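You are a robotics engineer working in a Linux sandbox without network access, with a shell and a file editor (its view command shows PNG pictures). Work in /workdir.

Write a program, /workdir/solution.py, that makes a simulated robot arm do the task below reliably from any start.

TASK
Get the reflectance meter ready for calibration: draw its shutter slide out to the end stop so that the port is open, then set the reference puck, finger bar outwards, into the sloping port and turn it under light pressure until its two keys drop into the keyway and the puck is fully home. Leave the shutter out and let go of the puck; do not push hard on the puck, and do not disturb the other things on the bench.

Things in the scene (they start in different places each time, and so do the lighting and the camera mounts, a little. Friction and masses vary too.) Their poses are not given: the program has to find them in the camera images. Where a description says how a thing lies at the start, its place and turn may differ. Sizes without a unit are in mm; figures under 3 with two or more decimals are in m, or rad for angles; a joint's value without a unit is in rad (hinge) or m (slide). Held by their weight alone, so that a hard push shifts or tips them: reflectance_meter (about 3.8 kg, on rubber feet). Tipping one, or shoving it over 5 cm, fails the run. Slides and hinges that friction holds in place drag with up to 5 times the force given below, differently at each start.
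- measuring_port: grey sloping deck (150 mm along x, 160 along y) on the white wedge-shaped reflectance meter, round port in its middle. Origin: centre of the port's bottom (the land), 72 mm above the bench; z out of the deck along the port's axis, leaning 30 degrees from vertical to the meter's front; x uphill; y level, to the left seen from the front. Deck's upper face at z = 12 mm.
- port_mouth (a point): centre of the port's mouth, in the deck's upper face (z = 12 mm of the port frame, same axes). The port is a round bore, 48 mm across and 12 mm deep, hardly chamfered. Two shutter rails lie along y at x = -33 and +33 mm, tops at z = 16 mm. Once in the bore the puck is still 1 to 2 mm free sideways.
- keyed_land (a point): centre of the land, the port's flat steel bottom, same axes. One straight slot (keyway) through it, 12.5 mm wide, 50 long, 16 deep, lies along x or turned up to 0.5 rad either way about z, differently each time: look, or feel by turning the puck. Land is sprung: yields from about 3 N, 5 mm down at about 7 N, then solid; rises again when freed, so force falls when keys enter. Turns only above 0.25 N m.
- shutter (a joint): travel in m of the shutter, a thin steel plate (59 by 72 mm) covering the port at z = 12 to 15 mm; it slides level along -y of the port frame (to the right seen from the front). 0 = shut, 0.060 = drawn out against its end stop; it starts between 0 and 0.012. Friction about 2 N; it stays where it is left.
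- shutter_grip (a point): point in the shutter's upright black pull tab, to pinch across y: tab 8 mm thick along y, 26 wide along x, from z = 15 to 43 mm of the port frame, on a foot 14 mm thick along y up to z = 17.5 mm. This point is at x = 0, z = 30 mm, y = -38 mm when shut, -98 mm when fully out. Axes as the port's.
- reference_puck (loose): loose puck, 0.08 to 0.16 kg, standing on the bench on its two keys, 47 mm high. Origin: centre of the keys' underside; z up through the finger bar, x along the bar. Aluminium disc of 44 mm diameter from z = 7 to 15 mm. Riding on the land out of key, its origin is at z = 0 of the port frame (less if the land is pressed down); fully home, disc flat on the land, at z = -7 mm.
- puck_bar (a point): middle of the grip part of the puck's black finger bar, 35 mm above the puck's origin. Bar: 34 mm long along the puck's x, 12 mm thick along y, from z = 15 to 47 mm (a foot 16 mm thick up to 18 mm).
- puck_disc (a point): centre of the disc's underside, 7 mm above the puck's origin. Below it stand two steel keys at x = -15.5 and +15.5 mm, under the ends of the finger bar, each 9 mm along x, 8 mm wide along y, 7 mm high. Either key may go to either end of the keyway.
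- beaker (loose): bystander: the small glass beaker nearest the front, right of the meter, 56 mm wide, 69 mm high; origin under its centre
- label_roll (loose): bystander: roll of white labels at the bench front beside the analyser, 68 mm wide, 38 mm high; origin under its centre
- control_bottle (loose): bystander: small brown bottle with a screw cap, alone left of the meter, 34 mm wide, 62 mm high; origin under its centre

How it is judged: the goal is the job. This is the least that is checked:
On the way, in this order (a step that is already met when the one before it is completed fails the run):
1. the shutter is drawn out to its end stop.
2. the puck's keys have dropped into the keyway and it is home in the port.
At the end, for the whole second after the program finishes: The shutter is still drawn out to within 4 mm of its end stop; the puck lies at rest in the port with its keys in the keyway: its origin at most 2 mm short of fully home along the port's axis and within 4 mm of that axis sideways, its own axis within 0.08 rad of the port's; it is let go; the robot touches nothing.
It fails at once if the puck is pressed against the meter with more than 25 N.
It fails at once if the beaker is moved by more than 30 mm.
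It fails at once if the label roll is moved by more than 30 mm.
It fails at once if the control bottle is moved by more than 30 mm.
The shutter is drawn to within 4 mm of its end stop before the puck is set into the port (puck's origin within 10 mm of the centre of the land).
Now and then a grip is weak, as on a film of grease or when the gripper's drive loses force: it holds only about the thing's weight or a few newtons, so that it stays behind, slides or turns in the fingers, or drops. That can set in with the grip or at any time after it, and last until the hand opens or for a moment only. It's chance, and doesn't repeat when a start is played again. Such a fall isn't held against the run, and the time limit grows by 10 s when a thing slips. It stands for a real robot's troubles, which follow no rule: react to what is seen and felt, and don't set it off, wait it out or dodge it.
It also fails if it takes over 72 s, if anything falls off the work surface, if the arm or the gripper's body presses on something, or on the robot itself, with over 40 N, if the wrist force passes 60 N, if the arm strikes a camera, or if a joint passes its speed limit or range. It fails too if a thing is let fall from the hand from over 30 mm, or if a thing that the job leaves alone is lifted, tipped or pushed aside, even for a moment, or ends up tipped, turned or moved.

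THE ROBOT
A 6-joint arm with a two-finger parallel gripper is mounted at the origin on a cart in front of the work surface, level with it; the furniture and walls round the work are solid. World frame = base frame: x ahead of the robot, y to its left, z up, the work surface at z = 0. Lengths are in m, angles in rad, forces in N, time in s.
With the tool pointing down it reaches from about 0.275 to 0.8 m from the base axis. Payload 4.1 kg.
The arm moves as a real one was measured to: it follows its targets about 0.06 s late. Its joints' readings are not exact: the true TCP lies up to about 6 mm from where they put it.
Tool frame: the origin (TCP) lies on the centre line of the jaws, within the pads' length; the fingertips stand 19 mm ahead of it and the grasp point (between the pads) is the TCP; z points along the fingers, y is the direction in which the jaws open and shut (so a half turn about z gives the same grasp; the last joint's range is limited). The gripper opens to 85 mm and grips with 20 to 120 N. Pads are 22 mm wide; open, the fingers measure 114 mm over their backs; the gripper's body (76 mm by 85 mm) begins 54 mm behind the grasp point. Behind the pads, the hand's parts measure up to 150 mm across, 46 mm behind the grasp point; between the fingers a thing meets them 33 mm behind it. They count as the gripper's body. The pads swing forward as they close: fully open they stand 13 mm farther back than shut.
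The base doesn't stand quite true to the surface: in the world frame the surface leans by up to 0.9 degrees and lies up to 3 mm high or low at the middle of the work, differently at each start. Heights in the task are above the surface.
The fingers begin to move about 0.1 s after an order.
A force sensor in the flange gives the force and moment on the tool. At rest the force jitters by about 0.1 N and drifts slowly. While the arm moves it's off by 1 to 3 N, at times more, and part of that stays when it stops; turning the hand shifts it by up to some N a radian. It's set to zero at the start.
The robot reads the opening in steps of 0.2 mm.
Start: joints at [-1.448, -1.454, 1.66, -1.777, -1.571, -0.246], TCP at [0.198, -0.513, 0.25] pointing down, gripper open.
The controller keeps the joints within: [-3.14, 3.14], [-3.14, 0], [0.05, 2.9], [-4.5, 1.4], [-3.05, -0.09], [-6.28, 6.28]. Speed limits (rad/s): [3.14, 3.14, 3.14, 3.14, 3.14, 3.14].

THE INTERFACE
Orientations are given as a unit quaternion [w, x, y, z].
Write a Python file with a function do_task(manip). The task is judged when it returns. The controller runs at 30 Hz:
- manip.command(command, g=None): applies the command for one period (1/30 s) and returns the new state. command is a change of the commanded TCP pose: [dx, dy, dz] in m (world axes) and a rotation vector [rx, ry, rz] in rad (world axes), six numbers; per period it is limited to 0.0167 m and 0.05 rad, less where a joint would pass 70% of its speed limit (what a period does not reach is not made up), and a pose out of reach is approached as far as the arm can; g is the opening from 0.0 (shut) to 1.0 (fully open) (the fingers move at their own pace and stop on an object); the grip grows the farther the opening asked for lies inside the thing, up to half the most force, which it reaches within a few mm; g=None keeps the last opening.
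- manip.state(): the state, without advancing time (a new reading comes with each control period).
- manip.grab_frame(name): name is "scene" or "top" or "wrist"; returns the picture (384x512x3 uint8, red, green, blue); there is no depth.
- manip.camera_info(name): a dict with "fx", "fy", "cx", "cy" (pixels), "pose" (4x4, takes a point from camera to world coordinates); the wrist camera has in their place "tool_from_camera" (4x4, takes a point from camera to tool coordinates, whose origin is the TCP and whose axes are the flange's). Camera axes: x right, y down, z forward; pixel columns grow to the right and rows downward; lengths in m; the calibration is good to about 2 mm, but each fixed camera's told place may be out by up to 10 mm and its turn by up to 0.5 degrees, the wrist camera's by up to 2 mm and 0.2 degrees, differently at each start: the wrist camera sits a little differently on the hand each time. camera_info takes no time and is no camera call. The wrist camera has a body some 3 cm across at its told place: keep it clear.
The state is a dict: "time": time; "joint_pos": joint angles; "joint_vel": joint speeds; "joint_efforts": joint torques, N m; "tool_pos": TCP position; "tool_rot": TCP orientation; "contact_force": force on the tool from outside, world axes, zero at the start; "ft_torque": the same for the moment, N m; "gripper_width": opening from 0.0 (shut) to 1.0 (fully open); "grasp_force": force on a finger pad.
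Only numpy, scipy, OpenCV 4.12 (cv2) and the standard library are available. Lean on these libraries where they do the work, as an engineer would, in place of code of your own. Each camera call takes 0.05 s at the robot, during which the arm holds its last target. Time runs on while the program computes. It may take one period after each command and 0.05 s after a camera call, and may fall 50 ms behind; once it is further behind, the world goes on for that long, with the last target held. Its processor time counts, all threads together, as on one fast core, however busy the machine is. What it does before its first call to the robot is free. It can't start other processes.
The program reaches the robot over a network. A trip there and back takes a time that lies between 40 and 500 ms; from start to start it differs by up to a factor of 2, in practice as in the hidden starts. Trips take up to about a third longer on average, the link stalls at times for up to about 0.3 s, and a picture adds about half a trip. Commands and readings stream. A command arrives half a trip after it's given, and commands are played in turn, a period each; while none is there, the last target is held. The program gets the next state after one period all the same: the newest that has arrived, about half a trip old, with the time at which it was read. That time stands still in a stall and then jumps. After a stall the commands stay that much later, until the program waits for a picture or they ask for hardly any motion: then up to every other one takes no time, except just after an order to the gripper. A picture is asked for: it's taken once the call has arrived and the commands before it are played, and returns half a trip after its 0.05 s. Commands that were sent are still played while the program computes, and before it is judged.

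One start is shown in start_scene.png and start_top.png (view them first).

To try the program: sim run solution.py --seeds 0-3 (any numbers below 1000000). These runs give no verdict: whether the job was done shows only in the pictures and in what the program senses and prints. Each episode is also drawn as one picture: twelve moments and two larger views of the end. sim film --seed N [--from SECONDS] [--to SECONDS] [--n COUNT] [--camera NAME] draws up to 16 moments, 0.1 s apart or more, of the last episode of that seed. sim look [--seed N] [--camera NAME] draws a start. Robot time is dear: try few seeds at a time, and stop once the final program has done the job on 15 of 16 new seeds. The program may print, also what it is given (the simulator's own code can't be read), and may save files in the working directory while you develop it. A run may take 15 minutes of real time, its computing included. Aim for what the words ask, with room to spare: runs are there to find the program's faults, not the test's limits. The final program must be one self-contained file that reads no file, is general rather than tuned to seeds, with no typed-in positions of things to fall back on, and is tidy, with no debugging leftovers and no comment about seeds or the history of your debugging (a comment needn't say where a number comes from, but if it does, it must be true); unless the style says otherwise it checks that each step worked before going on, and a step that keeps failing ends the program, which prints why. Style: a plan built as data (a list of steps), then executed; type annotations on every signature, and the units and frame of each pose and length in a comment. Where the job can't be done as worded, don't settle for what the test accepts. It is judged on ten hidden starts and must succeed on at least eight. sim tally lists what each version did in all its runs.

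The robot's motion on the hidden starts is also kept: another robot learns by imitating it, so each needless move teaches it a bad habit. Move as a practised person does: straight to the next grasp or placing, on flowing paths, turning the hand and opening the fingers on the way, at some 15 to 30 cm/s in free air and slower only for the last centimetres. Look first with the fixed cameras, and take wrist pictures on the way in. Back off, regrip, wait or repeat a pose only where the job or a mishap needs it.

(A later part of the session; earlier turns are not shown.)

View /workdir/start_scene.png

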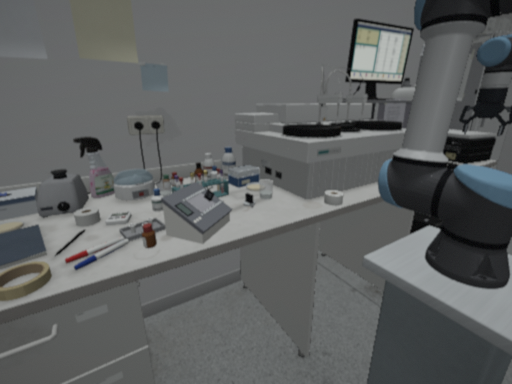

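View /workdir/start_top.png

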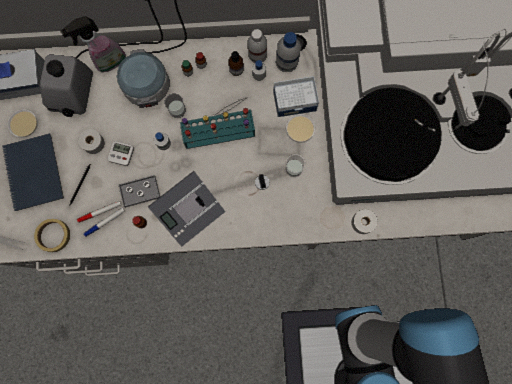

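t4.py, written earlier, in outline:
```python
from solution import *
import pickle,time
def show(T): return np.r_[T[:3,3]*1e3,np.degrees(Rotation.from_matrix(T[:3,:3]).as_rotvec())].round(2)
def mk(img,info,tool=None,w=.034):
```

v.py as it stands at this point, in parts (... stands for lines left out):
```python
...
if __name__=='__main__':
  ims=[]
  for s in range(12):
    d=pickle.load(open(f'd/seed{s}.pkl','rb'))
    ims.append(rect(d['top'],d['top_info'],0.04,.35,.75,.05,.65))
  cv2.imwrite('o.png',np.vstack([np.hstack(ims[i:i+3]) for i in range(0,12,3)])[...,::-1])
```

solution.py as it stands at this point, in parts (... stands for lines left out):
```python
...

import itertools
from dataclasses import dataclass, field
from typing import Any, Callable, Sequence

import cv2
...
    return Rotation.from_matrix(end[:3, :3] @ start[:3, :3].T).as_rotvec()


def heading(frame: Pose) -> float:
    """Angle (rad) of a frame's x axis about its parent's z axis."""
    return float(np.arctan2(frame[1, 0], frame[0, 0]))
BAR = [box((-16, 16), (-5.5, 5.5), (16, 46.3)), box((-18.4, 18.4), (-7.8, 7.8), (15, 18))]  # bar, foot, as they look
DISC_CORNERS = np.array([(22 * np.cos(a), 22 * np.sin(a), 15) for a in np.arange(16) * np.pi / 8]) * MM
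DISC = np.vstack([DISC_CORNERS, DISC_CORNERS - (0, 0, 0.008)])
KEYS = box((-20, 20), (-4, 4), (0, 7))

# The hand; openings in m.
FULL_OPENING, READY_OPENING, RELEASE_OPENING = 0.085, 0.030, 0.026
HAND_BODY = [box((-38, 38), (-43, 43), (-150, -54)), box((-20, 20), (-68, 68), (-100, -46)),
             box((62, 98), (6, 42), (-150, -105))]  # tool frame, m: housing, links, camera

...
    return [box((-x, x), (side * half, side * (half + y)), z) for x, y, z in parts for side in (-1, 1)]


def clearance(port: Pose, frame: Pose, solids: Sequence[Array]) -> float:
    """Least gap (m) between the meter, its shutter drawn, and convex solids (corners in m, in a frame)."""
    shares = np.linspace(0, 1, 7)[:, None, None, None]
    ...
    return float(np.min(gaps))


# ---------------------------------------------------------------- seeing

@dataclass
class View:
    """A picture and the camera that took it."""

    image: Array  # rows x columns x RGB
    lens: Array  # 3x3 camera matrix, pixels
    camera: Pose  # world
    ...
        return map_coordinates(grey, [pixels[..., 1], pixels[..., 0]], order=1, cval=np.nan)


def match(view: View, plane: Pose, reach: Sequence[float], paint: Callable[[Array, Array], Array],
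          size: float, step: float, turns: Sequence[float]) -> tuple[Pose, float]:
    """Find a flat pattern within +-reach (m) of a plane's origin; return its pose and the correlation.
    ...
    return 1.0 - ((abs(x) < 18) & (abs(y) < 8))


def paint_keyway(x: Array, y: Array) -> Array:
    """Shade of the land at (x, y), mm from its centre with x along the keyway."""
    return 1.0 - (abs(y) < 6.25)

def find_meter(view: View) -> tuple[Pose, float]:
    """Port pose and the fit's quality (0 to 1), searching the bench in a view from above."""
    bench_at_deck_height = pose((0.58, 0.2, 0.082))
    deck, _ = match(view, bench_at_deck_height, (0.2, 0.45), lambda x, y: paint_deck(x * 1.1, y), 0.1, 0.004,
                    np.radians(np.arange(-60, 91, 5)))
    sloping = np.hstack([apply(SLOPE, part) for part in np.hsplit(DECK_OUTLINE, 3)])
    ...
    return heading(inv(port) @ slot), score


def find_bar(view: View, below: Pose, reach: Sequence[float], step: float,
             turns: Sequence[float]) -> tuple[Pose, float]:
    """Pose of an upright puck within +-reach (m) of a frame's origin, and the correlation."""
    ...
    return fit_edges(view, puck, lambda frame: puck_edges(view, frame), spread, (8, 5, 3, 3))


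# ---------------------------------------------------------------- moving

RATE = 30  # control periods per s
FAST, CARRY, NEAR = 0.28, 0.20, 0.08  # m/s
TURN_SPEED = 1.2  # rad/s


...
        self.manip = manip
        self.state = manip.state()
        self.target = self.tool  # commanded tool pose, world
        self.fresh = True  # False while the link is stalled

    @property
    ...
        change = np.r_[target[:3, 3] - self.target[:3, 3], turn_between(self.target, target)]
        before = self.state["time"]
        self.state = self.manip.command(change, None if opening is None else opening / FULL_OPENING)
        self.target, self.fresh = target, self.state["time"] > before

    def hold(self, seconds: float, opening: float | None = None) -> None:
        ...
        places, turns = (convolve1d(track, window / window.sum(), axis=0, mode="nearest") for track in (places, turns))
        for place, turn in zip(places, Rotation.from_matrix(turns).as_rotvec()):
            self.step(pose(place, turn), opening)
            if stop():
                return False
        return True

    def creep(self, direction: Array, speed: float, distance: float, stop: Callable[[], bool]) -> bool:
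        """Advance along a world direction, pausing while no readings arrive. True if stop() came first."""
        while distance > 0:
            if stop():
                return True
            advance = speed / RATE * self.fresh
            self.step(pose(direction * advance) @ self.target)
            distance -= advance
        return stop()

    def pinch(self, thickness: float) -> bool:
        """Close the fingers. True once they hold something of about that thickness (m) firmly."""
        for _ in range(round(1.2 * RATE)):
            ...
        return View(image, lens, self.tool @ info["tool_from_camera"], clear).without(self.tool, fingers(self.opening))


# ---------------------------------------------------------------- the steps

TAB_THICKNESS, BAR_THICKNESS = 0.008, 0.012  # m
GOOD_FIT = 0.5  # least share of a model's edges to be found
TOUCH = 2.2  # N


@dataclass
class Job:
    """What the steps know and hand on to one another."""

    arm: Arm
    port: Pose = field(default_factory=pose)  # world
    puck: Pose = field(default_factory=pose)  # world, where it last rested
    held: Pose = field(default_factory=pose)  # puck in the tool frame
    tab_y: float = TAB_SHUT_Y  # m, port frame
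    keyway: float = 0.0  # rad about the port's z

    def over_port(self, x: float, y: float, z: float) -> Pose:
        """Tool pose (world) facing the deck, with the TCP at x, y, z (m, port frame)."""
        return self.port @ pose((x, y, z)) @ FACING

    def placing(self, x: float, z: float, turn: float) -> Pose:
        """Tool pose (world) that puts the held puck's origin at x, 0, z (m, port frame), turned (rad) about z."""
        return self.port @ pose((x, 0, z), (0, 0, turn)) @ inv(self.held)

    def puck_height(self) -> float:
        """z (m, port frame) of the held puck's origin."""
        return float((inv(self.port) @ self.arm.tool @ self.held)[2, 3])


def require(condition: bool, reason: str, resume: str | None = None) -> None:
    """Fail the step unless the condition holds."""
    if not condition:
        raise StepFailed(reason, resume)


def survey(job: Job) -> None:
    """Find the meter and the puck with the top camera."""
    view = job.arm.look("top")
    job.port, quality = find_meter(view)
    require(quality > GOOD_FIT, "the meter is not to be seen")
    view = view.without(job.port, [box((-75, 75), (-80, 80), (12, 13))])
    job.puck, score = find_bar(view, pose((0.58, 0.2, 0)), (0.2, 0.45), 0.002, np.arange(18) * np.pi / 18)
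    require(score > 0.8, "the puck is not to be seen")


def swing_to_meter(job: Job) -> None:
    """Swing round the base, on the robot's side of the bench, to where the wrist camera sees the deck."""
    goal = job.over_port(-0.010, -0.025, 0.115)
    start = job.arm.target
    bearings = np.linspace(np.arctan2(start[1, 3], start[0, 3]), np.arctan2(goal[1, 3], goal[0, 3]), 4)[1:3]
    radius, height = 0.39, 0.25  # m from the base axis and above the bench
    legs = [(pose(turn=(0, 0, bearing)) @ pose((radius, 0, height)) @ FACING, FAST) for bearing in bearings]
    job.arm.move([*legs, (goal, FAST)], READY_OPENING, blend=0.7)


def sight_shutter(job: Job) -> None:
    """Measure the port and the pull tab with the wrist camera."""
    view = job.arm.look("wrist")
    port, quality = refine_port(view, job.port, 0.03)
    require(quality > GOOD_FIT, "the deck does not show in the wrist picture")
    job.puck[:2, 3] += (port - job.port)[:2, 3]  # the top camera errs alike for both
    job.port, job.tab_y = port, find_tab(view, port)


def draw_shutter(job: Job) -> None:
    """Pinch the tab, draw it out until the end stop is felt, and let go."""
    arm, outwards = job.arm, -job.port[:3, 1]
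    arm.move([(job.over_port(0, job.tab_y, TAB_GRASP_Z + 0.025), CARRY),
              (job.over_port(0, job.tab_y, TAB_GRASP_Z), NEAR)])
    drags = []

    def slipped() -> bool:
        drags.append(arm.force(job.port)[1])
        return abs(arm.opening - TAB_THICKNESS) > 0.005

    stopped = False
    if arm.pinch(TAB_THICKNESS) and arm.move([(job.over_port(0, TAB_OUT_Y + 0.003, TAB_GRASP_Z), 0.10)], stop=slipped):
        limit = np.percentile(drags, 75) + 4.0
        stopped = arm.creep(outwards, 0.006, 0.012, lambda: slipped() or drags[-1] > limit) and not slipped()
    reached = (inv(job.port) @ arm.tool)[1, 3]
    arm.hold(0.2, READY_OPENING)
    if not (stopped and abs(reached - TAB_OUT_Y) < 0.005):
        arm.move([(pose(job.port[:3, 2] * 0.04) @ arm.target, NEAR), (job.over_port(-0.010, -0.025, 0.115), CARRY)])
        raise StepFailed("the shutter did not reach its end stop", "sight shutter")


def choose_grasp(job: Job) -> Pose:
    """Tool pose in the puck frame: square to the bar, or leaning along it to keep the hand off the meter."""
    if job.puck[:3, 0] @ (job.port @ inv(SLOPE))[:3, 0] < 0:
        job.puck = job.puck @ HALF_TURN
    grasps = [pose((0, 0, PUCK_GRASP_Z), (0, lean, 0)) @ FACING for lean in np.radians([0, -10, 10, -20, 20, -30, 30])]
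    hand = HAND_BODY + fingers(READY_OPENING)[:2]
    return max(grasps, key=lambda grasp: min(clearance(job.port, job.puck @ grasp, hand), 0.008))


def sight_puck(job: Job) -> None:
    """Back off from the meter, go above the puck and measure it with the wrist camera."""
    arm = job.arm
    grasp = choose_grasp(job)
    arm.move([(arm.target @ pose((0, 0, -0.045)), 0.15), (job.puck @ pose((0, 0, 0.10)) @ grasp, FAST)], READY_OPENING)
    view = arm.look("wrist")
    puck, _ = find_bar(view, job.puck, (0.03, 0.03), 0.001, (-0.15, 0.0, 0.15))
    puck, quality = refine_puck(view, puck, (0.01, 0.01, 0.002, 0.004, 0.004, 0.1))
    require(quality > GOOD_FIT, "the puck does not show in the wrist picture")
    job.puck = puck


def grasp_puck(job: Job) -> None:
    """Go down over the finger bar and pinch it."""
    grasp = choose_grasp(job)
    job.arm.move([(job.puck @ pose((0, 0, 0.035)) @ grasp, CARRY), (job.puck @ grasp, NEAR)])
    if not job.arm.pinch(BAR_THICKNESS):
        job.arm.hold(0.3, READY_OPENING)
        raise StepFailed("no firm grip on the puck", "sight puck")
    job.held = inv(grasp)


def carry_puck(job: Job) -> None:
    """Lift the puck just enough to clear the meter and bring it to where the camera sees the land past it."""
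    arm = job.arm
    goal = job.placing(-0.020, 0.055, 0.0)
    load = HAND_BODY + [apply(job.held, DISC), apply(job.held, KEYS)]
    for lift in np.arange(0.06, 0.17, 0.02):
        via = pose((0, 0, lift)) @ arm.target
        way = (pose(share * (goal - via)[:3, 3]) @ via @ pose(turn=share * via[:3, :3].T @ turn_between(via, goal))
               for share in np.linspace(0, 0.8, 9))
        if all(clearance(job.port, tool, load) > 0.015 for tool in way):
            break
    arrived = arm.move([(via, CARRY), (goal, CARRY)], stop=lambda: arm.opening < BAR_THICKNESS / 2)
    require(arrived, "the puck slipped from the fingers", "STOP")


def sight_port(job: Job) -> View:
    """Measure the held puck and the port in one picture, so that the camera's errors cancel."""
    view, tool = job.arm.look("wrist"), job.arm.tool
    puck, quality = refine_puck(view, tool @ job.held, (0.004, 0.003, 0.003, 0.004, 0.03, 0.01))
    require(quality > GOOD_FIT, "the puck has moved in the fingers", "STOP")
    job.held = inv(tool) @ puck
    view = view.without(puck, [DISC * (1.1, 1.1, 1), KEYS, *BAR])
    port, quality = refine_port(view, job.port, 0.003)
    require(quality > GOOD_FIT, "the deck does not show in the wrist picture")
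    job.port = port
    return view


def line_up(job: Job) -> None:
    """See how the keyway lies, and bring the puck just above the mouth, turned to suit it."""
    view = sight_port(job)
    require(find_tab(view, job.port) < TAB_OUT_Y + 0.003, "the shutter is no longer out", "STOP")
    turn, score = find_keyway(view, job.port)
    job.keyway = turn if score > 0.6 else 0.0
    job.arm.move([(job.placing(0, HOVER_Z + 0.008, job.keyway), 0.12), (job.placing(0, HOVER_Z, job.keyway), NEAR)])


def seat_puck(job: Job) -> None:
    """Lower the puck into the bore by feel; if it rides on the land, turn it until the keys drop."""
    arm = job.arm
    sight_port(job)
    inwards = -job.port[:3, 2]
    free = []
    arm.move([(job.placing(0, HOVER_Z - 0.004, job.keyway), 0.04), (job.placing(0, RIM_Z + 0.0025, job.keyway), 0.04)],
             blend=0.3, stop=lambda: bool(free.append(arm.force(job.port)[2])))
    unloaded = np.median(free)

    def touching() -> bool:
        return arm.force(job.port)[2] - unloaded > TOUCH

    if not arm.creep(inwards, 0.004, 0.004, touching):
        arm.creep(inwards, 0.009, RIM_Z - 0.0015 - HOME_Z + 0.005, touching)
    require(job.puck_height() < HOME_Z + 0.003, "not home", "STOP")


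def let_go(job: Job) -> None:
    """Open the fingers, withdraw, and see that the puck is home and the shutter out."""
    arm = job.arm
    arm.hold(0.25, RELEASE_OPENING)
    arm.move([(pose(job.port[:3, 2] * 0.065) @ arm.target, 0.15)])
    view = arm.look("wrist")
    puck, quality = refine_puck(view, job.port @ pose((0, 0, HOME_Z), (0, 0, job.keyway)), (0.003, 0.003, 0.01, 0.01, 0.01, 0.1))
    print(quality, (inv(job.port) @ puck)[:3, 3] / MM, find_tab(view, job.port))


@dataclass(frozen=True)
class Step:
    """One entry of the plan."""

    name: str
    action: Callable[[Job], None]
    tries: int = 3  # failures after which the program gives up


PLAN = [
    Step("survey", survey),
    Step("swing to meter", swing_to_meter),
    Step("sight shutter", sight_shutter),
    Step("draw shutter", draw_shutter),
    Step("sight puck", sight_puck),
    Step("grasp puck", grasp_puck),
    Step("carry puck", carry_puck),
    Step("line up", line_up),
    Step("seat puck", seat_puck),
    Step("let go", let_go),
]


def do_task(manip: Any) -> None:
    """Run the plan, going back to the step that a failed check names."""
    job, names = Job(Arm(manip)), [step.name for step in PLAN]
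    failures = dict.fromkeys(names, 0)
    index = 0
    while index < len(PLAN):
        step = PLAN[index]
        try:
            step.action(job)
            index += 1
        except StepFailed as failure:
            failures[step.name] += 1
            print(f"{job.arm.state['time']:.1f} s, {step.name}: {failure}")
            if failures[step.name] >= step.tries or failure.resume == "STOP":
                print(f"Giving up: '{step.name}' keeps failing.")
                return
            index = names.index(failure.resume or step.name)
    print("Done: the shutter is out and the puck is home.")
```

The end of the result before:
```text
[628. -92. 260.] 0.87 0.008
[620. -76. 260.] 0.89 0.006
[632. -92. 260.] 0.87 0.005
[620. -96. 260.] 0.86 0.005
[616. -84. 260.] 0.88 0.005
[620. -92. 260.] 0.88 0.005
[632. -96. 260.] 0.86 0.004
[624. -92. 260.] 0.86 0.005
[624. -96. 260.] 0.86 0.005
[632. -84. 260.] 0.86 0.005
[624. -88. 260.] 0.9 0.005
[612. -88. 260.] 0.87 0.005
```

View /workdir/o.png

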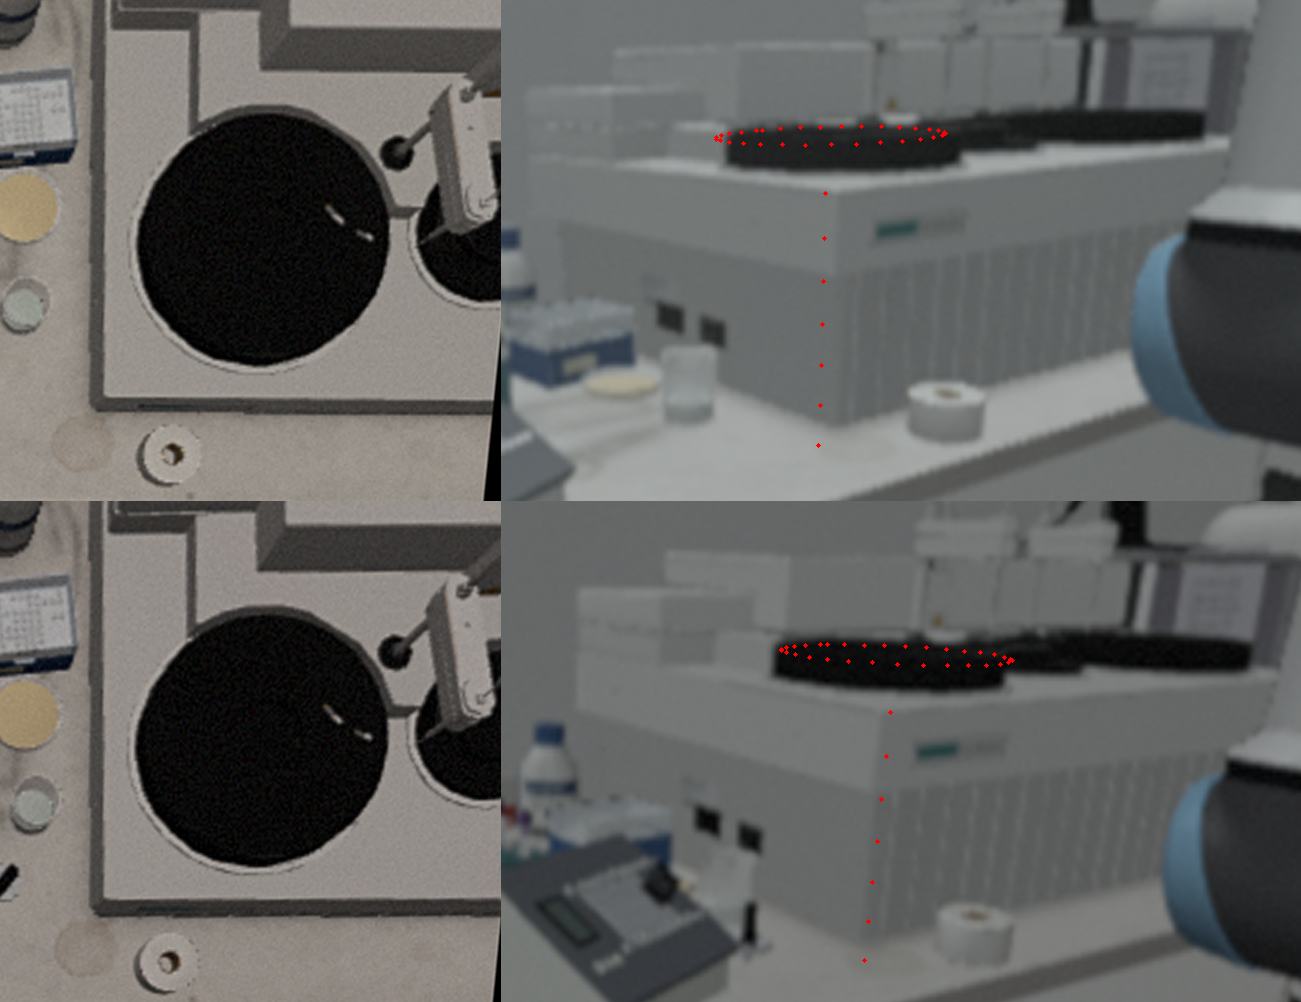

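```bash
cd /workdir; python - <<'E'
s=open('solution.py').read()

# ---- obstacles
a=s.index("def clearance"); b=s.index("# ---------------------------------------------------------------- seeing")
s=s[:a]+'''def wrist_points(tool: Pose) -> Array:
    """Points (m, world) on the centre line of the arm's wrist and forearm end, for a tool pose (world)."""
    length, link, offset = 0.254, 0.100, 0.133  # m: TCP to joint 5, on to joint 4, on to the arm's plane
    fifth = tool[:3, 3] - length * tool[:3, 2]
    bearing = np.arctan2(fifth[1], fifth[0]) - np.arcsin(min(offset / norm(fifth[:2]), 1))
    right = np.array([np.sin(bearing), -np.cos(bearing), 0])
    inwards = np.cross(tool[:3, 2], right)
    fourth = fifth + link * inwards / norm(inwards)
    corners = [fifth + 0.10 * tool[:3, 2], fifth, fourth, fourth + (offset + 0.015) * right]
    return np.vstack([np.linspace(start, end, 6) for start, end in zip(corners, corners[1:])])


def fill(solids: Sequence[Array]) -> Array:
    """Points (m) spread over convex solids that are given by their corners."""
    return np.unique(np.vstack([np.linspace(solid[:, None], solid[None], 7).reshape(-1, 3) for solid in solids]).round(4),
                     axis=0)


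def gap_to_meter(points: Array) -> float:
    """Least gap (m) from points (m, port frame) to the meter with its shutter drawn."""
    level_x = apply(SLOPE, points)[:, 0]
    gaps = [np.max([abs(points[:, 1]) - 0.080, points[:, 2] - 0.012, abs(level_x + 0.005) - 0.067], axis=0)]
    gaps += [np.maximum(part.min(axis=0) - points, points - part.max(axis=0)).max(axis=1) for part in DRAWN_SHUTTER]
    return float(np.min(gaps))


def gap_to_analyser(points: Array) -> float:
    """Least gap (m) to the analyser from points (m, world axes, origin on the bench under its carousel)."""
    x, y, z = points.T
    casing = np.max([-0.150 - x, y - 0.148, z - 0.235], axis=0)
    carousel = np.maximum(np.hypot(x, y) - 0.122, z - 0.268)
    return float(min(casing.min(), carousel.min()))


'''+s[b:]
s=s.replace('''HAND_BODY = [''','''WRIST_RADIUS = 0.045  # m
HAND_BODY = [''')
s=s.replace('''KEYS = box((-20, 20), (-4, 4), (0, 7))
''','''KEYS = box((-20, 20), (-4, 4), (0, 7))
# How the puck can rest, as poses in a frame on its support: on its keys, or on keys and rim.
STANDING = pose()
LEANING = pose((0, 0, 0.0015), (0.37, 0, 0))
''')
s=s.replace('''def paint_keyway''','''def paint_carousel(x: Array, y: Array) -> Array:
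    """Shade of the analyser's big black carousel at (x, y), mm from its centre."""
    return 1.0 - (np.hypot(x, y) < 120)


def paint_keyway''')

# ---- puck finding
a=s.index("def find_bar"); b=s.index("# ---------------------------------------------------------------- moving")
s=s[:a]+'''def find_standing_puck(view: View) -> tuple[Pose, float]:
    """Rough pose of the upright puck and the correlation, searching the bench in a view from above."""
    middle = pose((0, 0, 0.033))
    bar, score = match(view, BENCH @ middle, BENCH_REACH, paint_bar, 0.03, 0.002, np.arange(18) * np.pi / 18)
    return bar @ inv(middle), score


def find_new_black(view: View, before: View) -> tuple[Array, float]:
    """Place (m, world, at the bar's height) that darkened most between two top views, and by what share."""
    plane, step = BENCH @ pose((0, 0, 0.025)), 0.002
    area = grid(BENCH_REACH, step)
    now, then = (picture.read(picture.project(plane, area)) + 10 for picture in (view, before))
    ratio = now / np.nan_to_num(then, nan=np.nanmedian(then))
    darkening = cv2.blur(np.nan_to_num(1 - ratio / np.nanmedian(ratio)).clip(0, 1), (9, 9))
    _, share, _, (j, i) = cv2.minMaxLoc(darkening)
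    return apply(plane, area[i, j]), share


def match_puck(view: View, guess: Pose, up: Array, reach: int) -> tuple[Pose, float]:
    """Slide a puck over its support (normal `up`, world) by +-reach pixels to suit the view; pose and correlation."""
    middle, half = np.array([0, 0, 0.025]), 64
    centre = view.project(guess, middle)
    template = np.full((2 * half + 1, 2 * half + 1), 0.7, np.float32)
    for solid, shade in zip([DISC, *BAR], (0.8, 0.1, 0.1)):
        outline = (view.project(guess, solid) - centre + half).round().astype(np.int32)
        cv2.fillConvexPoly(template, cv2.convexHull(outline), shade)
    size = 2 * (half + reach) + 1
    scores = cv2.matchTemplate(cv2.getRectSubPix(view.filled, (size, size), centre), template, cv2.TM_CCOEFF_NORMED)
    _, score, _, corner = cv2.minMaxLoc(scores)
    ray = view.camera[:3, :3] @ inv(view.lens) @ np.r_[centre + corner - reach, 1]
    sight = apply(guess, middle) - view.camera[:3, 3]
    return pose(ray * (sight @ up) / (ray @ up) - sight) @ guess, score


def refine_puck(view: View, guesses: Iterable[Pose], spread: Sequence[float]) -> tuple[Pose, float]:
    """Best fit of the puck from a row of guesses, stopping at a sure one; spread as in fit_edges."""
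    fits = []
    for guess in guesses:
        fits.append(fit_edges(view, guess, lambda puck: puck_edges(view, puck), spread, (8, 5, 3, 3)))
        if fits[-1][1] > SURE_FIT:
            break
    return max(fits, key=lambda fit: fit[1])


'''+s[b:]
s=s.replace('''    bench_at_deck_height = pose((0.58, 0.2, 0.082))
    deck, _ = match(view, bench_at_deck_height, (0.2, 0.45), lambda x, y: paint_deck(x * 1.1, y), 0.1, 0.004,''','''    deck, _ = match(view, BENCH @ pose((0, 0, 0.082)), BENCH_REACH, lambda x, y: paint_deck(x * 1.1, y), 0.1, 0.004,''')
s=s.replace('''# ---------------------------------------------------------------- seeing

''','''# ---------------------------------------------------------------- seeing

BENCH, BENCH_REACH = pose((0.58, 0.2, 0)), (0.2, 0.45)  # middle and half sizes (m, world) of the area searched
GOOD_FIT, SURE_FIT = 0.6, 0.82  # share of a model's edges found in place


''')
a=s.index("    def read("); b=s.index("def match(")
s=s[:a]+'''    @cached_property
    def grey(self) -> Array:
        """Smoothed brightness; NaN at the hidden pixels."""
        grey = cv2.GaussianBlur(cv2.cvtColor(self.image, cv2.COLOR_RGB2GRAY).astype(np.float32), (0, 0), 0.6)
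        grey[self.hidden > 0] = np.nan
        return grey

    @cached_property
    def filled(self) -> Array:
        """Smoothed brightness; a middling shade at the hidden pixels."""
        return np.nan_to_num(self.grey, nan=np.nanmedian(self.grey))

    def read(self, pixels: Array) -> Array:
        """Brightness at pixels; NaN where they are hidden or outside the picture."""
        return map_coordinates(self.grey, [pixels[..., 1], pixels[..., 0]], order=1, cval=np.nan)


'''+s[b:]
s=s.replace("from typing import Any, Callable, Sequence","from functools import cached_property\nfrom typing import Any, Callable, Iterable, Sequence")
s=s.replace('''def heading(''','''def part_way(start: Pose, end: Pose, share: float) -> Pose:
    """The pose a share (0 to 1) of the straight way from one pose to another."""
    return pose(share * (end - start)[:3, 3]) @ start @ pose(turn=share * start[:3, :3].T @ turn_between(start, end))


def heading(''')
s=s.replace("TURN_SPEED = 1.2","TURN_SPEED = 1.3")
s=s.replace('''            if stop():
                return False
        return True
''','''            if stop():
                return False
        return True

    def brake(self) -> None:
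        """Run out smoothly after a move was cut short."""
        for _ in range(4):
            self.step(pose(self.stride / 2) @ self.target)
''')
s=s.replace("        self.fresh = True  # False","        self.stride = np.zeros(3)  # last commanded shift, m, world\n        self.fresh = True  # False")
s=s.replace('self.target, self.fresh = target, self.state','self.target, self.stride, self.fresh = target, change[:3], self.state')

a=s.index("# ---------------------------------------------------------------- the steps")
s=s[:a]+'''# ---------------------------------------------------------------- the steps

TAB_THICKNESS, BAR_THICKNESS = 0.008, 0.012  # m
TOUCH, LIGHT_PRESSURE = 2.2, 4.2  # N
ROOM = 0.008  # m, gap to keep round the hand
HAND = fill(HAND_BODY + fingers(READY_OPENING)[:2])  # tool frame, m, without the fingertips


@dataclass
class Job:
    """What the steps know and hand on to one another."""

    arm: Arm
    first_view: View | None = None  # from the top camera, the puck's place hidden
    port: Pose = field(default_factory=pose)  # world
    analyser: Pose = field(default_factory=pose)  # world, on the bench under its carousel
    puck: Pose = field(default_factory=pose)  # world, where it last rested
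    fallen: bool = False  # the puck may lie any way near job.puck
    held: Pose = field(default_factory=pose)  # puck in the tool frame
    spare_place: Pose | None = None  # world, where the puck first stood
    tab_y: float = TAB_SHUT_Y  # m, port frame
    keyway: float = 0.0  # rad about the port's z

    def over_port(self, x: float, y: float, z: float) -> Pose:
        """Tool pose (world) facing the deck, with the TCP at x, y, z (m, port frame)."""
        return self.port @ pose((x, y, z)) @ FACING

    def deck_lookout(self) -> Pose:
        """Tool pose (world) from which the wrist camera sees the whole deck."""
        return self.over_port(-0.010, -0.025, 0.115)

    def placing(self, x: float, z: float, turn: float) -> Pose:
        """Tool pose (world) that puts the held puck's origin at x, 0, z (m, port frame), turned (rad) about z."""
        return self.port @ pose((x, 0, z), (0, 0, turn)) @ inv(self.held)

    def puck_height(self) -> float:
        """z (m, port frame) of the held puck's origin."""
        return float((inv(self.port) @ self.arm.tool @ self.held)[2, 3])

    def on_deck(self, point: Array) -> bool:
        """Whether a point (m, world) lies straight above or below the deck."""
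        x, y, _ = apply(SLOPE @ inv(self.port), point)
        return abs(x + 0.006) < 0.065 and abs(y) < 0.080

    def clearance(self, tool: Pose, points: Array) -> float:
        """Least gap (m) from the wrist and from points (m, tool frame) to the meter and the analyser."""
        return min(gap_to_meter(apply(inv(self.port) @ tool, points)),
                   gap_to_analyser(apply(inv(self.analyser) @ tool, points)) - 0.005,
                   gap_to_analyser(apply(inv(self.analyser), wrist_points(tool))) - WRIST_RADIUS)

    def clear_via(self, start: Pose, up: Array, least: float, goal: Pose, points: Array) -> Pose:
        """Lowest tool pose along `up` from start (world), at `least` m or more, with a free way to the goal."""
        vias = [pose(up * lift) @ start for lift in least + np.arange(7) * 0.02]
        for via in vias:
            if all(self.clearance(part_way(via, goal, share), points) > 1.5 * ROOM for share in np.linspace(0, 0.8, 9)):
                return via
        return vias[-1]


def require(condition: bool, reason: str, resume: str | None = None) -> None:
    """Fail the step unless the condition holds."""
    if not condition:
        raise StepFailed(reason, resume)


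def survey(job: Job) -> None:
    """Find the meter, the puck and the analyser with the top camera."""
    view = job.arm.look("top")
    job.port, quality = find_meter(view)
    require(quality > GOOD_FIT, "the meter is not to be seen")
    job.puck, score = find_standing_puck(view.without(job.port, [box((-75, 75), (-80, 80), (12, 13))]))
    require(score > 0.8, "the puck is not to be seen")
    top = pose((0, 0, 0.26))
    carousel, score = match(view, BENCH @ top, BENCH_REACH, paint_carousel, 0.135, 0.004, [0.0])
    require(score > 0.7, "the analyser is not to be seen")
    job.analyser = carousel @ inv(top)
    job.first_view = view.without(job.puck, [box((-26, 26), (-26, 26), (0, 47))])


def swing_to_meter(job: Job) -> None:
    """Swing round the base, on the robot's side of the bench, to where the wrist camera sees the deck."""
    start, goal = job.arm.target, job.deck_lookout()
    bearings = np.linspace(np.arctan2(start[1, 3], start[0, 3]), np.arctan2(goal[1, 3], goal[0, 3]), 4)[1:3]
    radius, height = 0.39, 0.25  # m from the base axis and above the bench
    legs = [(pose(turn=(0, 0, bearing)) @ pose((radius, 0, height)) @ FACING, FAST) for bearing in bearings]
    job.arm.move([*legs, (goal, FAST)], READY_OPENING, blend=0.7)


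def sight_shutter(job: Job) -> None:
    """Measure the port and the pull tab with the wrist camera."""
    view = job.arm.look("wrist")
    port, quality = refine_port(view, job.port, 0.03)
    require(quality > GOOD_FIT, "the deck does not show in the wrist picture")
    shift = pose((port - job.port)[:3, 3] * (1, 1, 0))  # the top camera errs alike for all it saw
    job.puck, job.analyser = shift @ job.puck, shift @ job.analyser
    job.port, job.tab_y = port, find_tab(view, port)


def draw_shutter(job: Job) -> None:
    """Pinch the tab, draw it out until the end stop is felt, and let go."""
    arm, drags = job.arm, []
    arm.move([(job.over_port(0, job.tab_y, TAB_GRASP_Z + 0.025), CARRY),
              (job.over_port(0, job.tab_y, TAB_GRASP_Z), NEAR)])

    def slipped() -> bool:
        drags.append(arm.force(job.port)[1])
        return abs(arm.opening - TAB_THICKNESS) > 0.004

    nearly_out = job.over_port(0, min(TAB_OUT_Y + 0.003, job.tab_y), TAB_GRASP_Z)
    stopped = False
    if arm.pinch(TAB_THICKNESS) and arm.move([(nearly_out, 0.10)], stop=slipped):
        limit = np.percentile(drags, 75) + 4.0  # N, beyond the slide's own drag
        stopped = arm.creep(-job.port[:3, 1], 0.006, 0.012, lambda: slipped() or drags[-1] > limit) and not slipped()
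    reached = (inv(job.port) @ arm.tool)[1, 3]
    arm.hold(0.2, READY_OPENING)
    require(stopped and abs(reached - TAB_OUT_Y) < 0.005, "the shutter did not reach its end stop", "return to deck")


def choose_grasp(job: Job) -> Pose:
    """Tool pose (world) on the bar: the least turn and lean of the hand that keep it clear of its surroundings."""
    options = []
    for puck in (job.puck, job.puck @ HALF_TURN):
        turn = abs(heading(SLOPE @ inv(job.port) @ puck))
        for lean in np.radians([0, -10, 10, -20, 20, -30, 30] if turn < 2.7 else []):
            grasp = puck @ pose((0, 0, PUCK_GRASP_Z), (0, lean, 0)) @ FACING
            options.append((turn + 3 * abs(lean), grasp))
    gaps = []
    for _, grasp in sorted(options, key=lambda option: option[0]):
        gaps.append((job.clearance(grasp, HAND), grasp))
        if gaps[-1][0] > ROOM:
            break
    return max(gaps, key=lambda gap: gap[0])[1]


def rest_poses(job: Job, support: Pose) -> list[Pose]:
    """Poses (world) that the puck may have on a support whose origin (world) is under it."""
    if not job.fallen:
        return [support @ pose(turn=(0, 0, turn)) for turn in (-0.15, 0.0, 0.15)]
    turns = [pose(turn=(0, 0, turn)) for turn in np.arange(24) * np.pi / 12]
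    return [support @ turn @ STANDING for turn in turns[:12]] + [support @ turn @ LEANING for turn in turns]


def sight_puck(job: Job) -> None:
    """Back off from the meter, go above the puck and measure it with the wrist camera."""
    arm, up = job.arm, job.puck[:3, 2]
    goal = pose(up * 0.10) @ choose_grasp(job)
    via = job.clear_via(arm.target, -arm.target[:3, 2], 0.0 if job.fallen else 0.045, goal, HAND)
    arm.move([(via, 0.15), (goal, FAST)], READY_OPENING)
    view = arm.look("wrist")
    if job.fallen:
        view = view.without(job.port, DRAWN_SHUTTER[1:])
    matches = sorted((match_puck(view, guess, up, 60) for guess in rest_poses(job, job.puck)), key=lambda m: -m[1])
    height, tilt = (0.005, 0.1) if job.fallen else (0.002, 0.004)
    puck, quality = refine_puck(view, [guess for guess, _ in matches[:8]], (0.01, 0.01, height, tilt, tilt, 0.1))
    require(quality > GOOD_FIT, "the puck does not show in the wrist picture", "search for puck")
    job.puck, job.fallen = puck, False
    if job.spare_place is None:
        job.spare_place = puck


def grasp_puck(job: Job) -> None:
    """Go down over the finger bar and pinch it."""
    arm, grasp = job.arm, choose_grasp(job)
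    require(job.clearance(grasp, HAND) > -0.004, "there is no room for the hand at the puck")
    above = pose(job.puck[:3, 2] * 0.035) @ grasp
    legs = [(above, CARRY), (grasp, NEAR)]
    if norm(turn_between(arm.target, grasp)) > 0.4:
        legs.insert(0, (pose(job.puck[:3, 2] * 0.10) @ grasp, CARRY))
    arm.move(legs)
    if not arm.pinch(BAR_THICKNESS):
        arm.hold(0.3, READY_OPENING)
        if not arm.pinch(BAR_THICKNESS):
            lose_puck(job, job.puck[:3, 3], "no firm grip on the puck")
    job.held = inv(grasp) @ job.puck
    if job.held[0, 0] < 0:
        job.held = job.held @ HALF_TURN


def expect_puck(job: Job, place: Array) -> None:
    """Note that the puck rests in some unknown way on the deck or the bench, straight below a place (m, world)."""
    if job.on_deck(place):
        support, height = job.port.copy(), apply(inv(job.port), place)[2] - 0.008
        support[:3, 3] = place - (0, 0, height / job.port[2, 2])
    else:
        support = pose((place[0], place[1], job.analyser[2, 3]), (0, 0, heading(job.port)))
    job.puck, job.fallen = support, True


def lose_puck(job: Job, place: Array, reason: str) -> NoReturn:
    """Open the hand, draw it back, and go on by looking for the puck below a place (m, world)."""
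    job.arm.hold(0.25, READY_OPENING)
    job.arm.move([(job.arm.target @ pose((0, 0, -0.045)), 0.15)])
    expect_puck(job, place)
    raise StepFailed(reason, "sight puck")


def move_puck(job: Job, legs: Sequence[Leg]) -> None:
    """Move with the puck in hand, stopping if the fingers come shut."""
    arm = job.arm
    if not arm.move(legs, stop=lambda: arm.opening < BAR_THICKNESS / 2):
        place = (arm.tool @ job.held)[:3, 3]
        arm.brake()
        lose_puck(job, place, "the puck slipped from the fingers")


def load(job: Job) -> Array:
    """Points (m, tool frame) over the hand and the held puck."""
    return np.vstack([HAND, apply(job.held, np.vstack([DISC, KEYS]))])


def carry_puck(job: Job) -> None:
    """Lift the puck just enough to clear the meter and bring it to where the camera sees the land past it."""
    goal = job.placing(-0.020, 0.055, 0.0)
    via = job.clear_via(job.arm.target, job.puck[:3, 2], 0.06, goal, load(job))
    move_puck(job, [(via, CARRY), (goal, CARRY)])


def sight_held_puck(job: Job) -> View:
    """Measure the held puck and the port in one picture, so that the camera's errors cancel."""
    arm = job.arm
    view, tool = arm.look("wrist"), arm.tool
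    if arm.opening < BAR_THICKNESS / 2:
        lose_puck(job, (tool @ job.held)[:3, 3], "the puck slipped from the fingers")
    slips = (pose((0, 0, slide), (0, swing, 0)) for swing in (0, -0.12, 0.12, -0.24, 0.24, -0.36)
             for slide in (0, 0.006, 0.012))  # tool frame
    puck, quality = refine_puck(view, (tool @ slip @ job.held for slip in slips), (0.004, 0.003, 0.004, 0.004, 0.05, 0.01))
    require(quality > 0.75, "the puck has shifted too far in the fingers", "put puck down")
    job.held = inv(tool) @ puck
    view = view.without(puck, [DISC * (1.1, 1.1, 1), KEYS, *BAR])
    port, quality = refine_port(view, job.port, 0.003)
    require(quality > GOOD_FIT, "the deck does not show in the wrist picture")
    job.port = port
    return view


def line_up(job: Job) -> None:
    """See how the keyway lies, and bring the puck just above the mouth, turned to suit it."""
    view = sight_held_puck(job)
    job.tab_y = find_tab(view, job.port)
    require(job.tab_y < TAB_OUT_Y + 0.003, "the shutter is not out", "put puck down")
    turn, score = find_keyway(view, job.port)
    job.keyway = turn if score > 0.6 else 0.0
    move_puck(job, [(job.placing(0, HOVER_Z + 0.008, job.keyway), 0.12), (job.placing(0, HOVER_Z, job.keyway), NEAR)])


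def turn_into_key(job: Job, pressure: Callable[[], float]) -> bool:
    """Press the puck lightly on the land and turn it to and fro. True once the force falls as the keys drop."""
    arm = job.arm
    arm.creep(-job.port[:3, 2], 0.004, 0.002, lambda: pressure() > LIGHT_PRESSURE)
    arm.hold(0.2)
    pressed, turn = pressure(), job.keyway
    for end in (job.keyway + 0.2, job.keyway - 0.2, 0.65, -0.65):
        while abs(end - turn) > 0.005:
            twist = np.sign(end - turn) * 0.3 / RATE * arm.fresh
            arm.step(job.port @ pose(turn=(0, 0, twist)) @ inv(job.port) @ arm.target)
            turn += twist
            if pressure() < pressed - 2.5:
                job.keyway = turn
                return True
    job.keyway = turn
    return False


def seat_puck(job: Job) -> None:
    """Lower the puck into the bore by feel; if it rides on the land, turn it until the keys drop."""
    arm, free = job.arm, []
    sight_held_puck(job)
    inwards = -job.port[:3, 2]

    def weak() -> bool:
        return firm and not arm.holds(BAR_THICKNESS)

    def tare() -> bool:
        free.append(arm.force(job.port)[2])
        return weak()

    def pressure() -> float:
        return arm.force(job.port)[2] - np.median(free)

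    def lower(speed: float, z: float) -> bool:
        distance = (inv(job.port) @ arm.target @ job.held)[2, 3] - z
        return arm.creep(inwards, speed, distance, lambda: pressure() > TOUCH or weak())

    firm = arm.holds(BAR_THICKNESS)
    legs = [(job.placing(0, z, job.keyway), 0.04) for z in (HOVER_Z - 0.004, RIM_Z + 0.0025)]
    if arm.move(legs, blend=0.3, stop=tare) and not lower(0.004, RIM_Z - 0.0015):
        lower(0.009, HOME_Z - 0.005)
    if job.puck_height() < HOME_Z + 0.001:
        return
    if job.puck_height() > LAND_Z + 0.002 and pressure() > TOUCH:
        arm.move([(pose(-inwards * 0.003) @ arm.target, 0.05)], blend=0.1)
        raise StepFailed("the puck caught on the rim")
    sight_held_puck(job)
    require(job.puck_height() < RIM_Z - 0.002, "the grip gave way above the mouth")
    firm = False
    lower(0.009, HOME_Z - 0.005)
    if job.puck_height() > HOME_Z + 0.002:
        require(turn_into_key(job, pressure), "the keys did not drop", "lift out")
        lower(0.009, HOME_Z - 0.005)


def let_go(job: Job) -> None:
    """Open the fingers, withdraw, and see that the puck is home and the shutter out."""
    arm = job.arm
    arm.hold(0.25, RELEASE_OPENING)
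    arm.move([(pose(job.port[:3, 2] * 0.065) @ arm.target, 0.15)])
    view = arm.look("wrist")
    guesses = [job.port @ pose((x, 0, z), (0, 0, job.keyway + turn))
               for turn in (0, -0.1, 0.1) for z in (HOME_Z, LAND_Z) for x in (-0.002, 0)]
    job.puck, quality = refine_puck(view, guesses, (0.002, 0.002, 0.004, 0.02, 0.02, 0.1))
    job.tab_y = find_tab(view, job.port)
    if quality < 0.7:
        expect_puck(job, job.port[:3, 3])
        raise StepFailed("the puck does not show in the port", "sight puck")
    seat = inv(job.port) @ job.puck
    print(f"Puck at {(seat[:3, 3] / MM).round(1)} mm in the port frame, shutter drawn {(TAB_SHUT_Y - job.tab_y) / MM:.1f} mm.")
    require(job.tab_y < TAB_OUT_Y + 0.003, "the shutter is not out", "return to deck")
    require(seat[2, 3] < HOME_Z + 0.002 and norm(seat[:2, 3]) < 0.004 and norm(seat[:2, 2]) < 0.08,
            "the puck is not home", "grasp puck")


def return_to_deck(job: Job) -> None:
    """Draw the empty hand back and look at the deck again."""
    arm = job.arm
    via = job.clear_via(arm.target, -arm.target[:3, 2], 0.045, job.deck_lookout(), HAND)
    arm.move([(via, 0.15), (job.deck_lookout(), CARRY)], READY_OPENING)


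def lift_out(job: Job) -> None:
    """Take the held puck out of the bore, to where the camera sees the land past it."""
    move_puck(job, [(pose(job.port[:3, 2] * 0.035) @ job.arm.target, NEAR), (job.placing(-0.020, 0.055, 0.0), 0.12)])


def put_puck_down(job: Job) -> None:
    """Stand the puck where it came from, to grasp it afresh; if it is in the bore already, just let go."""
    arm, up = job.arm, np.array([0, 0, 1.0])
    if job.puck_height() < RIM_Z:
        lose_puck(job, job.port[:3, 3], "the puck is let go in the port")
    job.puck = job.spare_place
    grasp = choose_grasp(job)
    clear = pose(job.port[:3, 2] * max(0.075 - job.puck_height(), 0)) @ arm.target
    via = job.clear_via(grasp, up, 0.08, clear, load(job))
    move_puck(job, [(clear, 0.12), (via, CARRY), (pose(up * 0.025) @ grasp, 0.15)])
    arm.hold(0.2)
    unloaded = arm.force(pose())[2]
    arm.creep(-up, 0.012, 0.027, lambda: arm.force(pose())[2] > unloaded + TOUCH)
    arm.hold(0.3, READY_OPENING)
    arm.move([(pose(up * 0.045) @ arm.target, 0.15)])
    expect_puck(job, job.puck[:3, 3])
    require(job.tab_y < TAB_OUT_Y + 0.003, "the shutter has to be drawn again", "return to deck")


def search_for_puck(job: Job) -> None:
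    """Draw the arm out of the top camera's way and see where the puck has gone."""
    arm = job.arm
    aside = pose(turn=(0, 0, 0.4)) @ pose((0.33, 0, 0.22)) @ FACING
    arm.move([(job.clear_via(arm.target, np.array([0, 0, 1.0]), 0.02, aside, HAND), CARRY), (aside, FAST)])
    view = arm.look("top").without(arm.tool, [box((-75, 100), (-75, 75), (-320, 19))])
    first_port, _ = find_meter(job.first_view)
    view = view.without(first_port, [box((-18, 18), (-110, -86), (12, 43)), box((-26, 26), (-26, 26), (0, 12))])
    place, share = find_new_black(view, job.first_view)
    expect_puck(job, place + (job.port - first_port)[:3, 3] if share > 0.4 else job.port[:3, 3])


# ---------------------------------------------------------------- the plan

@dataclass(frozen=True)
class Step:
    """One entry of the plan."""

    name: str
    action: Callable[[Job], None]
    then: str | None  # the step that follows when this one works; None ends the job
    tries: int = 3  # failures at which the program gives up


PLAN = [
    Step("survey", survey, then="swing to meter"),
    Step("swing to meter", swing_to_meter, then="sight shutter"),
    Step("sight shutter", sight_shutter, then="draw shutter"),
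    Step("draw shutter", draw_shutter, then="sight puck"),
    Step("sight puck", sight_puck, then="grasp puck"),
    Step("grasp puck", grasp_puck, then="carry puck"),
    Step("carry puck", carry_puck, then="line up", tries=4),
    Step("line up", line_up, then="seat puck"),
    Step("seat puck", seat_puck, then="let go", tries=5),
    Step("let go", let_go, then=None),
    # Reached only after a mishap.
    Step("return to deck", return_to_deck, then="sight shutter"),
    Step("lift out", lift_out, then="line up"),
    Step("put puck down", put_puck_down, then="sight puck"),
    Step("search for puck", search_for_puck, then="sight puck"),
]


def do_task(manip: Any) -> None:
    """Run the plan; after a failed check, go on from the step that it names."""
    job, steps = Job(Arm(manip)), {step.name: step for step in PLAN}
    failures = dict.fromkeys(steps, 0)
    name = PLAN[0].name
    while name is not None:
        step = steps[name]
        try:
            step.action(job)
            name = step.then
        except StepFailed as failure:
            failures[name] += 1
            print(f"{job.arm.state['time']:.1f} s, {name}: {failure}")
            if failures[name] >= step.tries:
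                print(f"Giving up: '{name}' failed {step.tries} times.")
                return
            name = failure.resume or name
    print("Done: the shutter is out and the puck is home.")
'''
s=s.replace("Iterable, Sequence","Iterable, NoReturn, Sequence")
open('solution.py','w').write(s)
w=open('wrap.txt').read().replace("Step(st.name,f,st.tries)","Step(st.name,f,st.then,st.tries)")
open('wrap.txt','w').write(w)
E
cat > t7.py <<'E'
from t4 import *
import glob
class A: pass
np.random.seed(0)
for s in range(12):
    d=pickle.load(open(f'd/seed{s}.pkl','rb')); a=A(); a.look=lambda n:mk(d['top'],d['top_info']); j=Job(a); t=time.time(); survey(j); t1=time.time()
    g=choose_grasp(j); t2=time.time(); goal=pose((0,0,.1))@g; st=j.over_port(0,-.1,.042); via=j.clear_via(st,-st[:3,2],.045,goal,HAND); t3=time.time()
    j.held=inv(g)@j.puck
    if j.held[0,0]<0: j.held=j.held@HALF_TURN
    v2=j.clear_via(g,j.puck[:3,2],.06,j.placing(-.02,.055,0),load(j))
    print(s,show(j.puck)[:2],round(np.degrees(heading(g))),show(FACING@j.held)[4],round(1e3*j.clearance(g,HAND)),round(norm((via-st)[:3,3]),3),round((v2-g)[2,3],2),np.round([t1-t,t2-t1,t3-t2],3),len(HAND))
# wrist puck detection on recorded views
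for f in sorted(glob.glob('d/r*_0.pkl')):
    R=pickle.load(open(f,'rb')); x=R['views'][2]; v=View(x['img'],x['lens'],x['cam'],np.zeros((384,512),np.uint8)).without(x['tool'],fingers(x['w'])); out=[]
    for fallen in (False,True):
        j=Job(None,puck=x['puck'],fallen=fallen); t=time.time()
        M=sorted((match_puck(v,g,np.array([0,0,1.]),60) for g in rest_poses(j,j.puck)),key=lambda m:-m[1])
        h,ti=(0.005, 0.1) if fallen else (0.002, 0.004)
        p,q=refine_puck(v,[g for g,_ in M[:8]],(.01,.01,h,ti,ti,.1)); out+=[show(inv(j.puck)@p).round(1),round(M[0][1],2),round(q,2),round(time.time()-t,2)]
    x=R['views'][-1]; v=View(x['img'],x['lens'],x['cam'],np.zeros((384,512),np.uint8)).without(x['tool'],fingers(x['w'])); k=heading(inv(x['port'])@x['tool']@x['held'])
    p,q=refine_puck(v,[x['port']@pose((xx,0,z),(0,0,k)) for z in (HOME_Z,0) for xx in (-.002,0)],(0.002, 0.002, 0.004, 0.02, 0.02, 0.1))
    print(f[2:9],*out,'| end',show(inv(x['port'])@p)[:5].round(1),round(q,2))
E
python t7.py
```

```text
0 [610. 318.] -40 -10.0 11 0.045 0.16 [0.07 0.   0.  ] 695
1 [454. 124.] 60 -20.0 10 0.045 0.16 [0.06 0.   0.  ] 695
2 [470. 238.] -10 20.0 11 0.045 0.06 [0.06 0.   0.  ] 695
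3 [492. 210.] 50 -0.0 17 0.045 0.06 [0.07 0.   0.  ] 695
4 [464. 276.] 100 -0.0 14 0.045 0.06 [0.06 0.   0.  ] 695
5 [524. 250.] 140 10.0 7 0.045 0.06 [0.06 0.   0.  ] 695
6 [482. 200.] 110 -0.0 11 0.045 0.06 [0.06 0.   0.  ] 695
7 [440. 298.] -50 -0.0 27 0.045 0.06 [0.06 0.   0.  ] 695
8 [464. 130.] 40 -0.0 8 0.045 0.18 [0.06 0.   0.  ] 695
9 [538. 220.] 70 0.0 17 0.045 0.06 [0.06 0.   0.  ] 695
10 [552. 170.] -10 -0.0 17 0.045 0.12 [0.06 0.   0.  ] 695
11 [522. 136.] 140 0.0 6 0.045 0.18 [0.06 0.   0.  ] 695
r248967 [-4.4 -2.7 -0.5 -0.1 -0.   2.2] 0.95 1.0 0.03 [-4.5 -2.9 -1.1 -0.4 -0.2  2.3] 0.95 1.0 0.08 | end [ 4.3 -0.5  1.  -0.2  0.5] 0.39
r250468 [ 0.9  3.2 -0.3  0.   0.   0.7] 0.16 0.04 0.05 [-27.3 -10.7   2.2  20.7  24.4 103.4] 0.17 0.08 0.2 | end [-2.  0. -7.  0. -0.] 0.0
r258760 [ 6.2  1.7 -1.5 -0.1  0.1 -3.1] 0.9 0.82 0.02 [  5.7   1.7  -3.    0.8   0.8 177.2] 0.9 0.82 0.17 | end [-2.5 -0.2 -7.3  0.2 -0. ] 0.96
r265793 [ 2.8 -3.2 -2.  -0.  -0.   1.9] 0.95 0.98 0.02 [ 2.7 -3.2 -3.  -0.1 -0.6  1.8] 0.95 0.99 0.07 | end [-2.7  0.2 -6.8  0.5 -0.7] 0.89
r271138 [ 1.   5.2  0.   0.1 -0.   5.6] 0.92 0.86 0.03 [ 1.4  5.4  0.8  0.7 -0.2  5.5] 0.88 0.86 0.08 | end [-2.4 -0.4 -7.1  0.1 -0.4] 0.9
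r271829 [ 2.4 -4.3  0.2 -0.   0.  -2.1] 0.92 0.8 0.05 [  2.2  -4.4  -0.5  -0.    0.5 177.9] 0.92 0.81 0.18 | end [-2.2 -0.4 -7.3  0.1 -0.4] 0.89
r279448 [-1.6 -4.6  1.   0.  -0.   2.5] 0.93 0.76 0.05 [-1.2 -4.5  0.4  0.1 -1.6  2.6] 0.93 0.82 0.2 | end [-2.6  0.3 -7.   0.6 -0.3] 0.9
r286550 [ 0.4  7.1  0.6  0.1 -0.  -4.6] 0.9 0.99 0.02 [ 0.8  7.1  1.1  0.2 -0.4 -4.7] 0.9 1.0 0.08 | end [-2.6 -0.  -7.4  0.3 -0.5] 0.98
r286920 [ 5.4  1.1 -3.2  0.  -0.   6.4] 0.94 0.9 0.02 [ 5.2  1.3 -5.3 -0.2 -0.8  6.5] 0.91 0.95 0.08 | end [-2.3 -0.  -7.4  0.3 -0.4] 0.92
r295759 [-4.2 -2.8 -0.9  0.  -0.   5.1] 0.92 0.84 0.05 [-3.9 -2.7 -2.3 -0.1 -1.8  5.3] 0.92 0.86 0.08 | end [-2.8  0.1 -7.2  0.4 -0.3] 0.91
r296404 [ 1.6  3.8 -0.3 -0.1 -0.   4. ] 0.93 0.82 0.05 [ 1.4  3.6 -3.1 -1.  -1.5  4.1] 0.92 0.85 0.08 | end [-2.2 -0.2 -7.3  0.1 -0.5] 0.9
r298040 [-0.2 -3.4  0.   0.1  0.  -0.3] 0.93 0.9 0.02 [-0.1 -3.2  0.4  0.6  0.4 -0.3] 0.93 0.91 0.08 | end [-3.   0.3 -7.8  0.6 -0.6] 0.92
```

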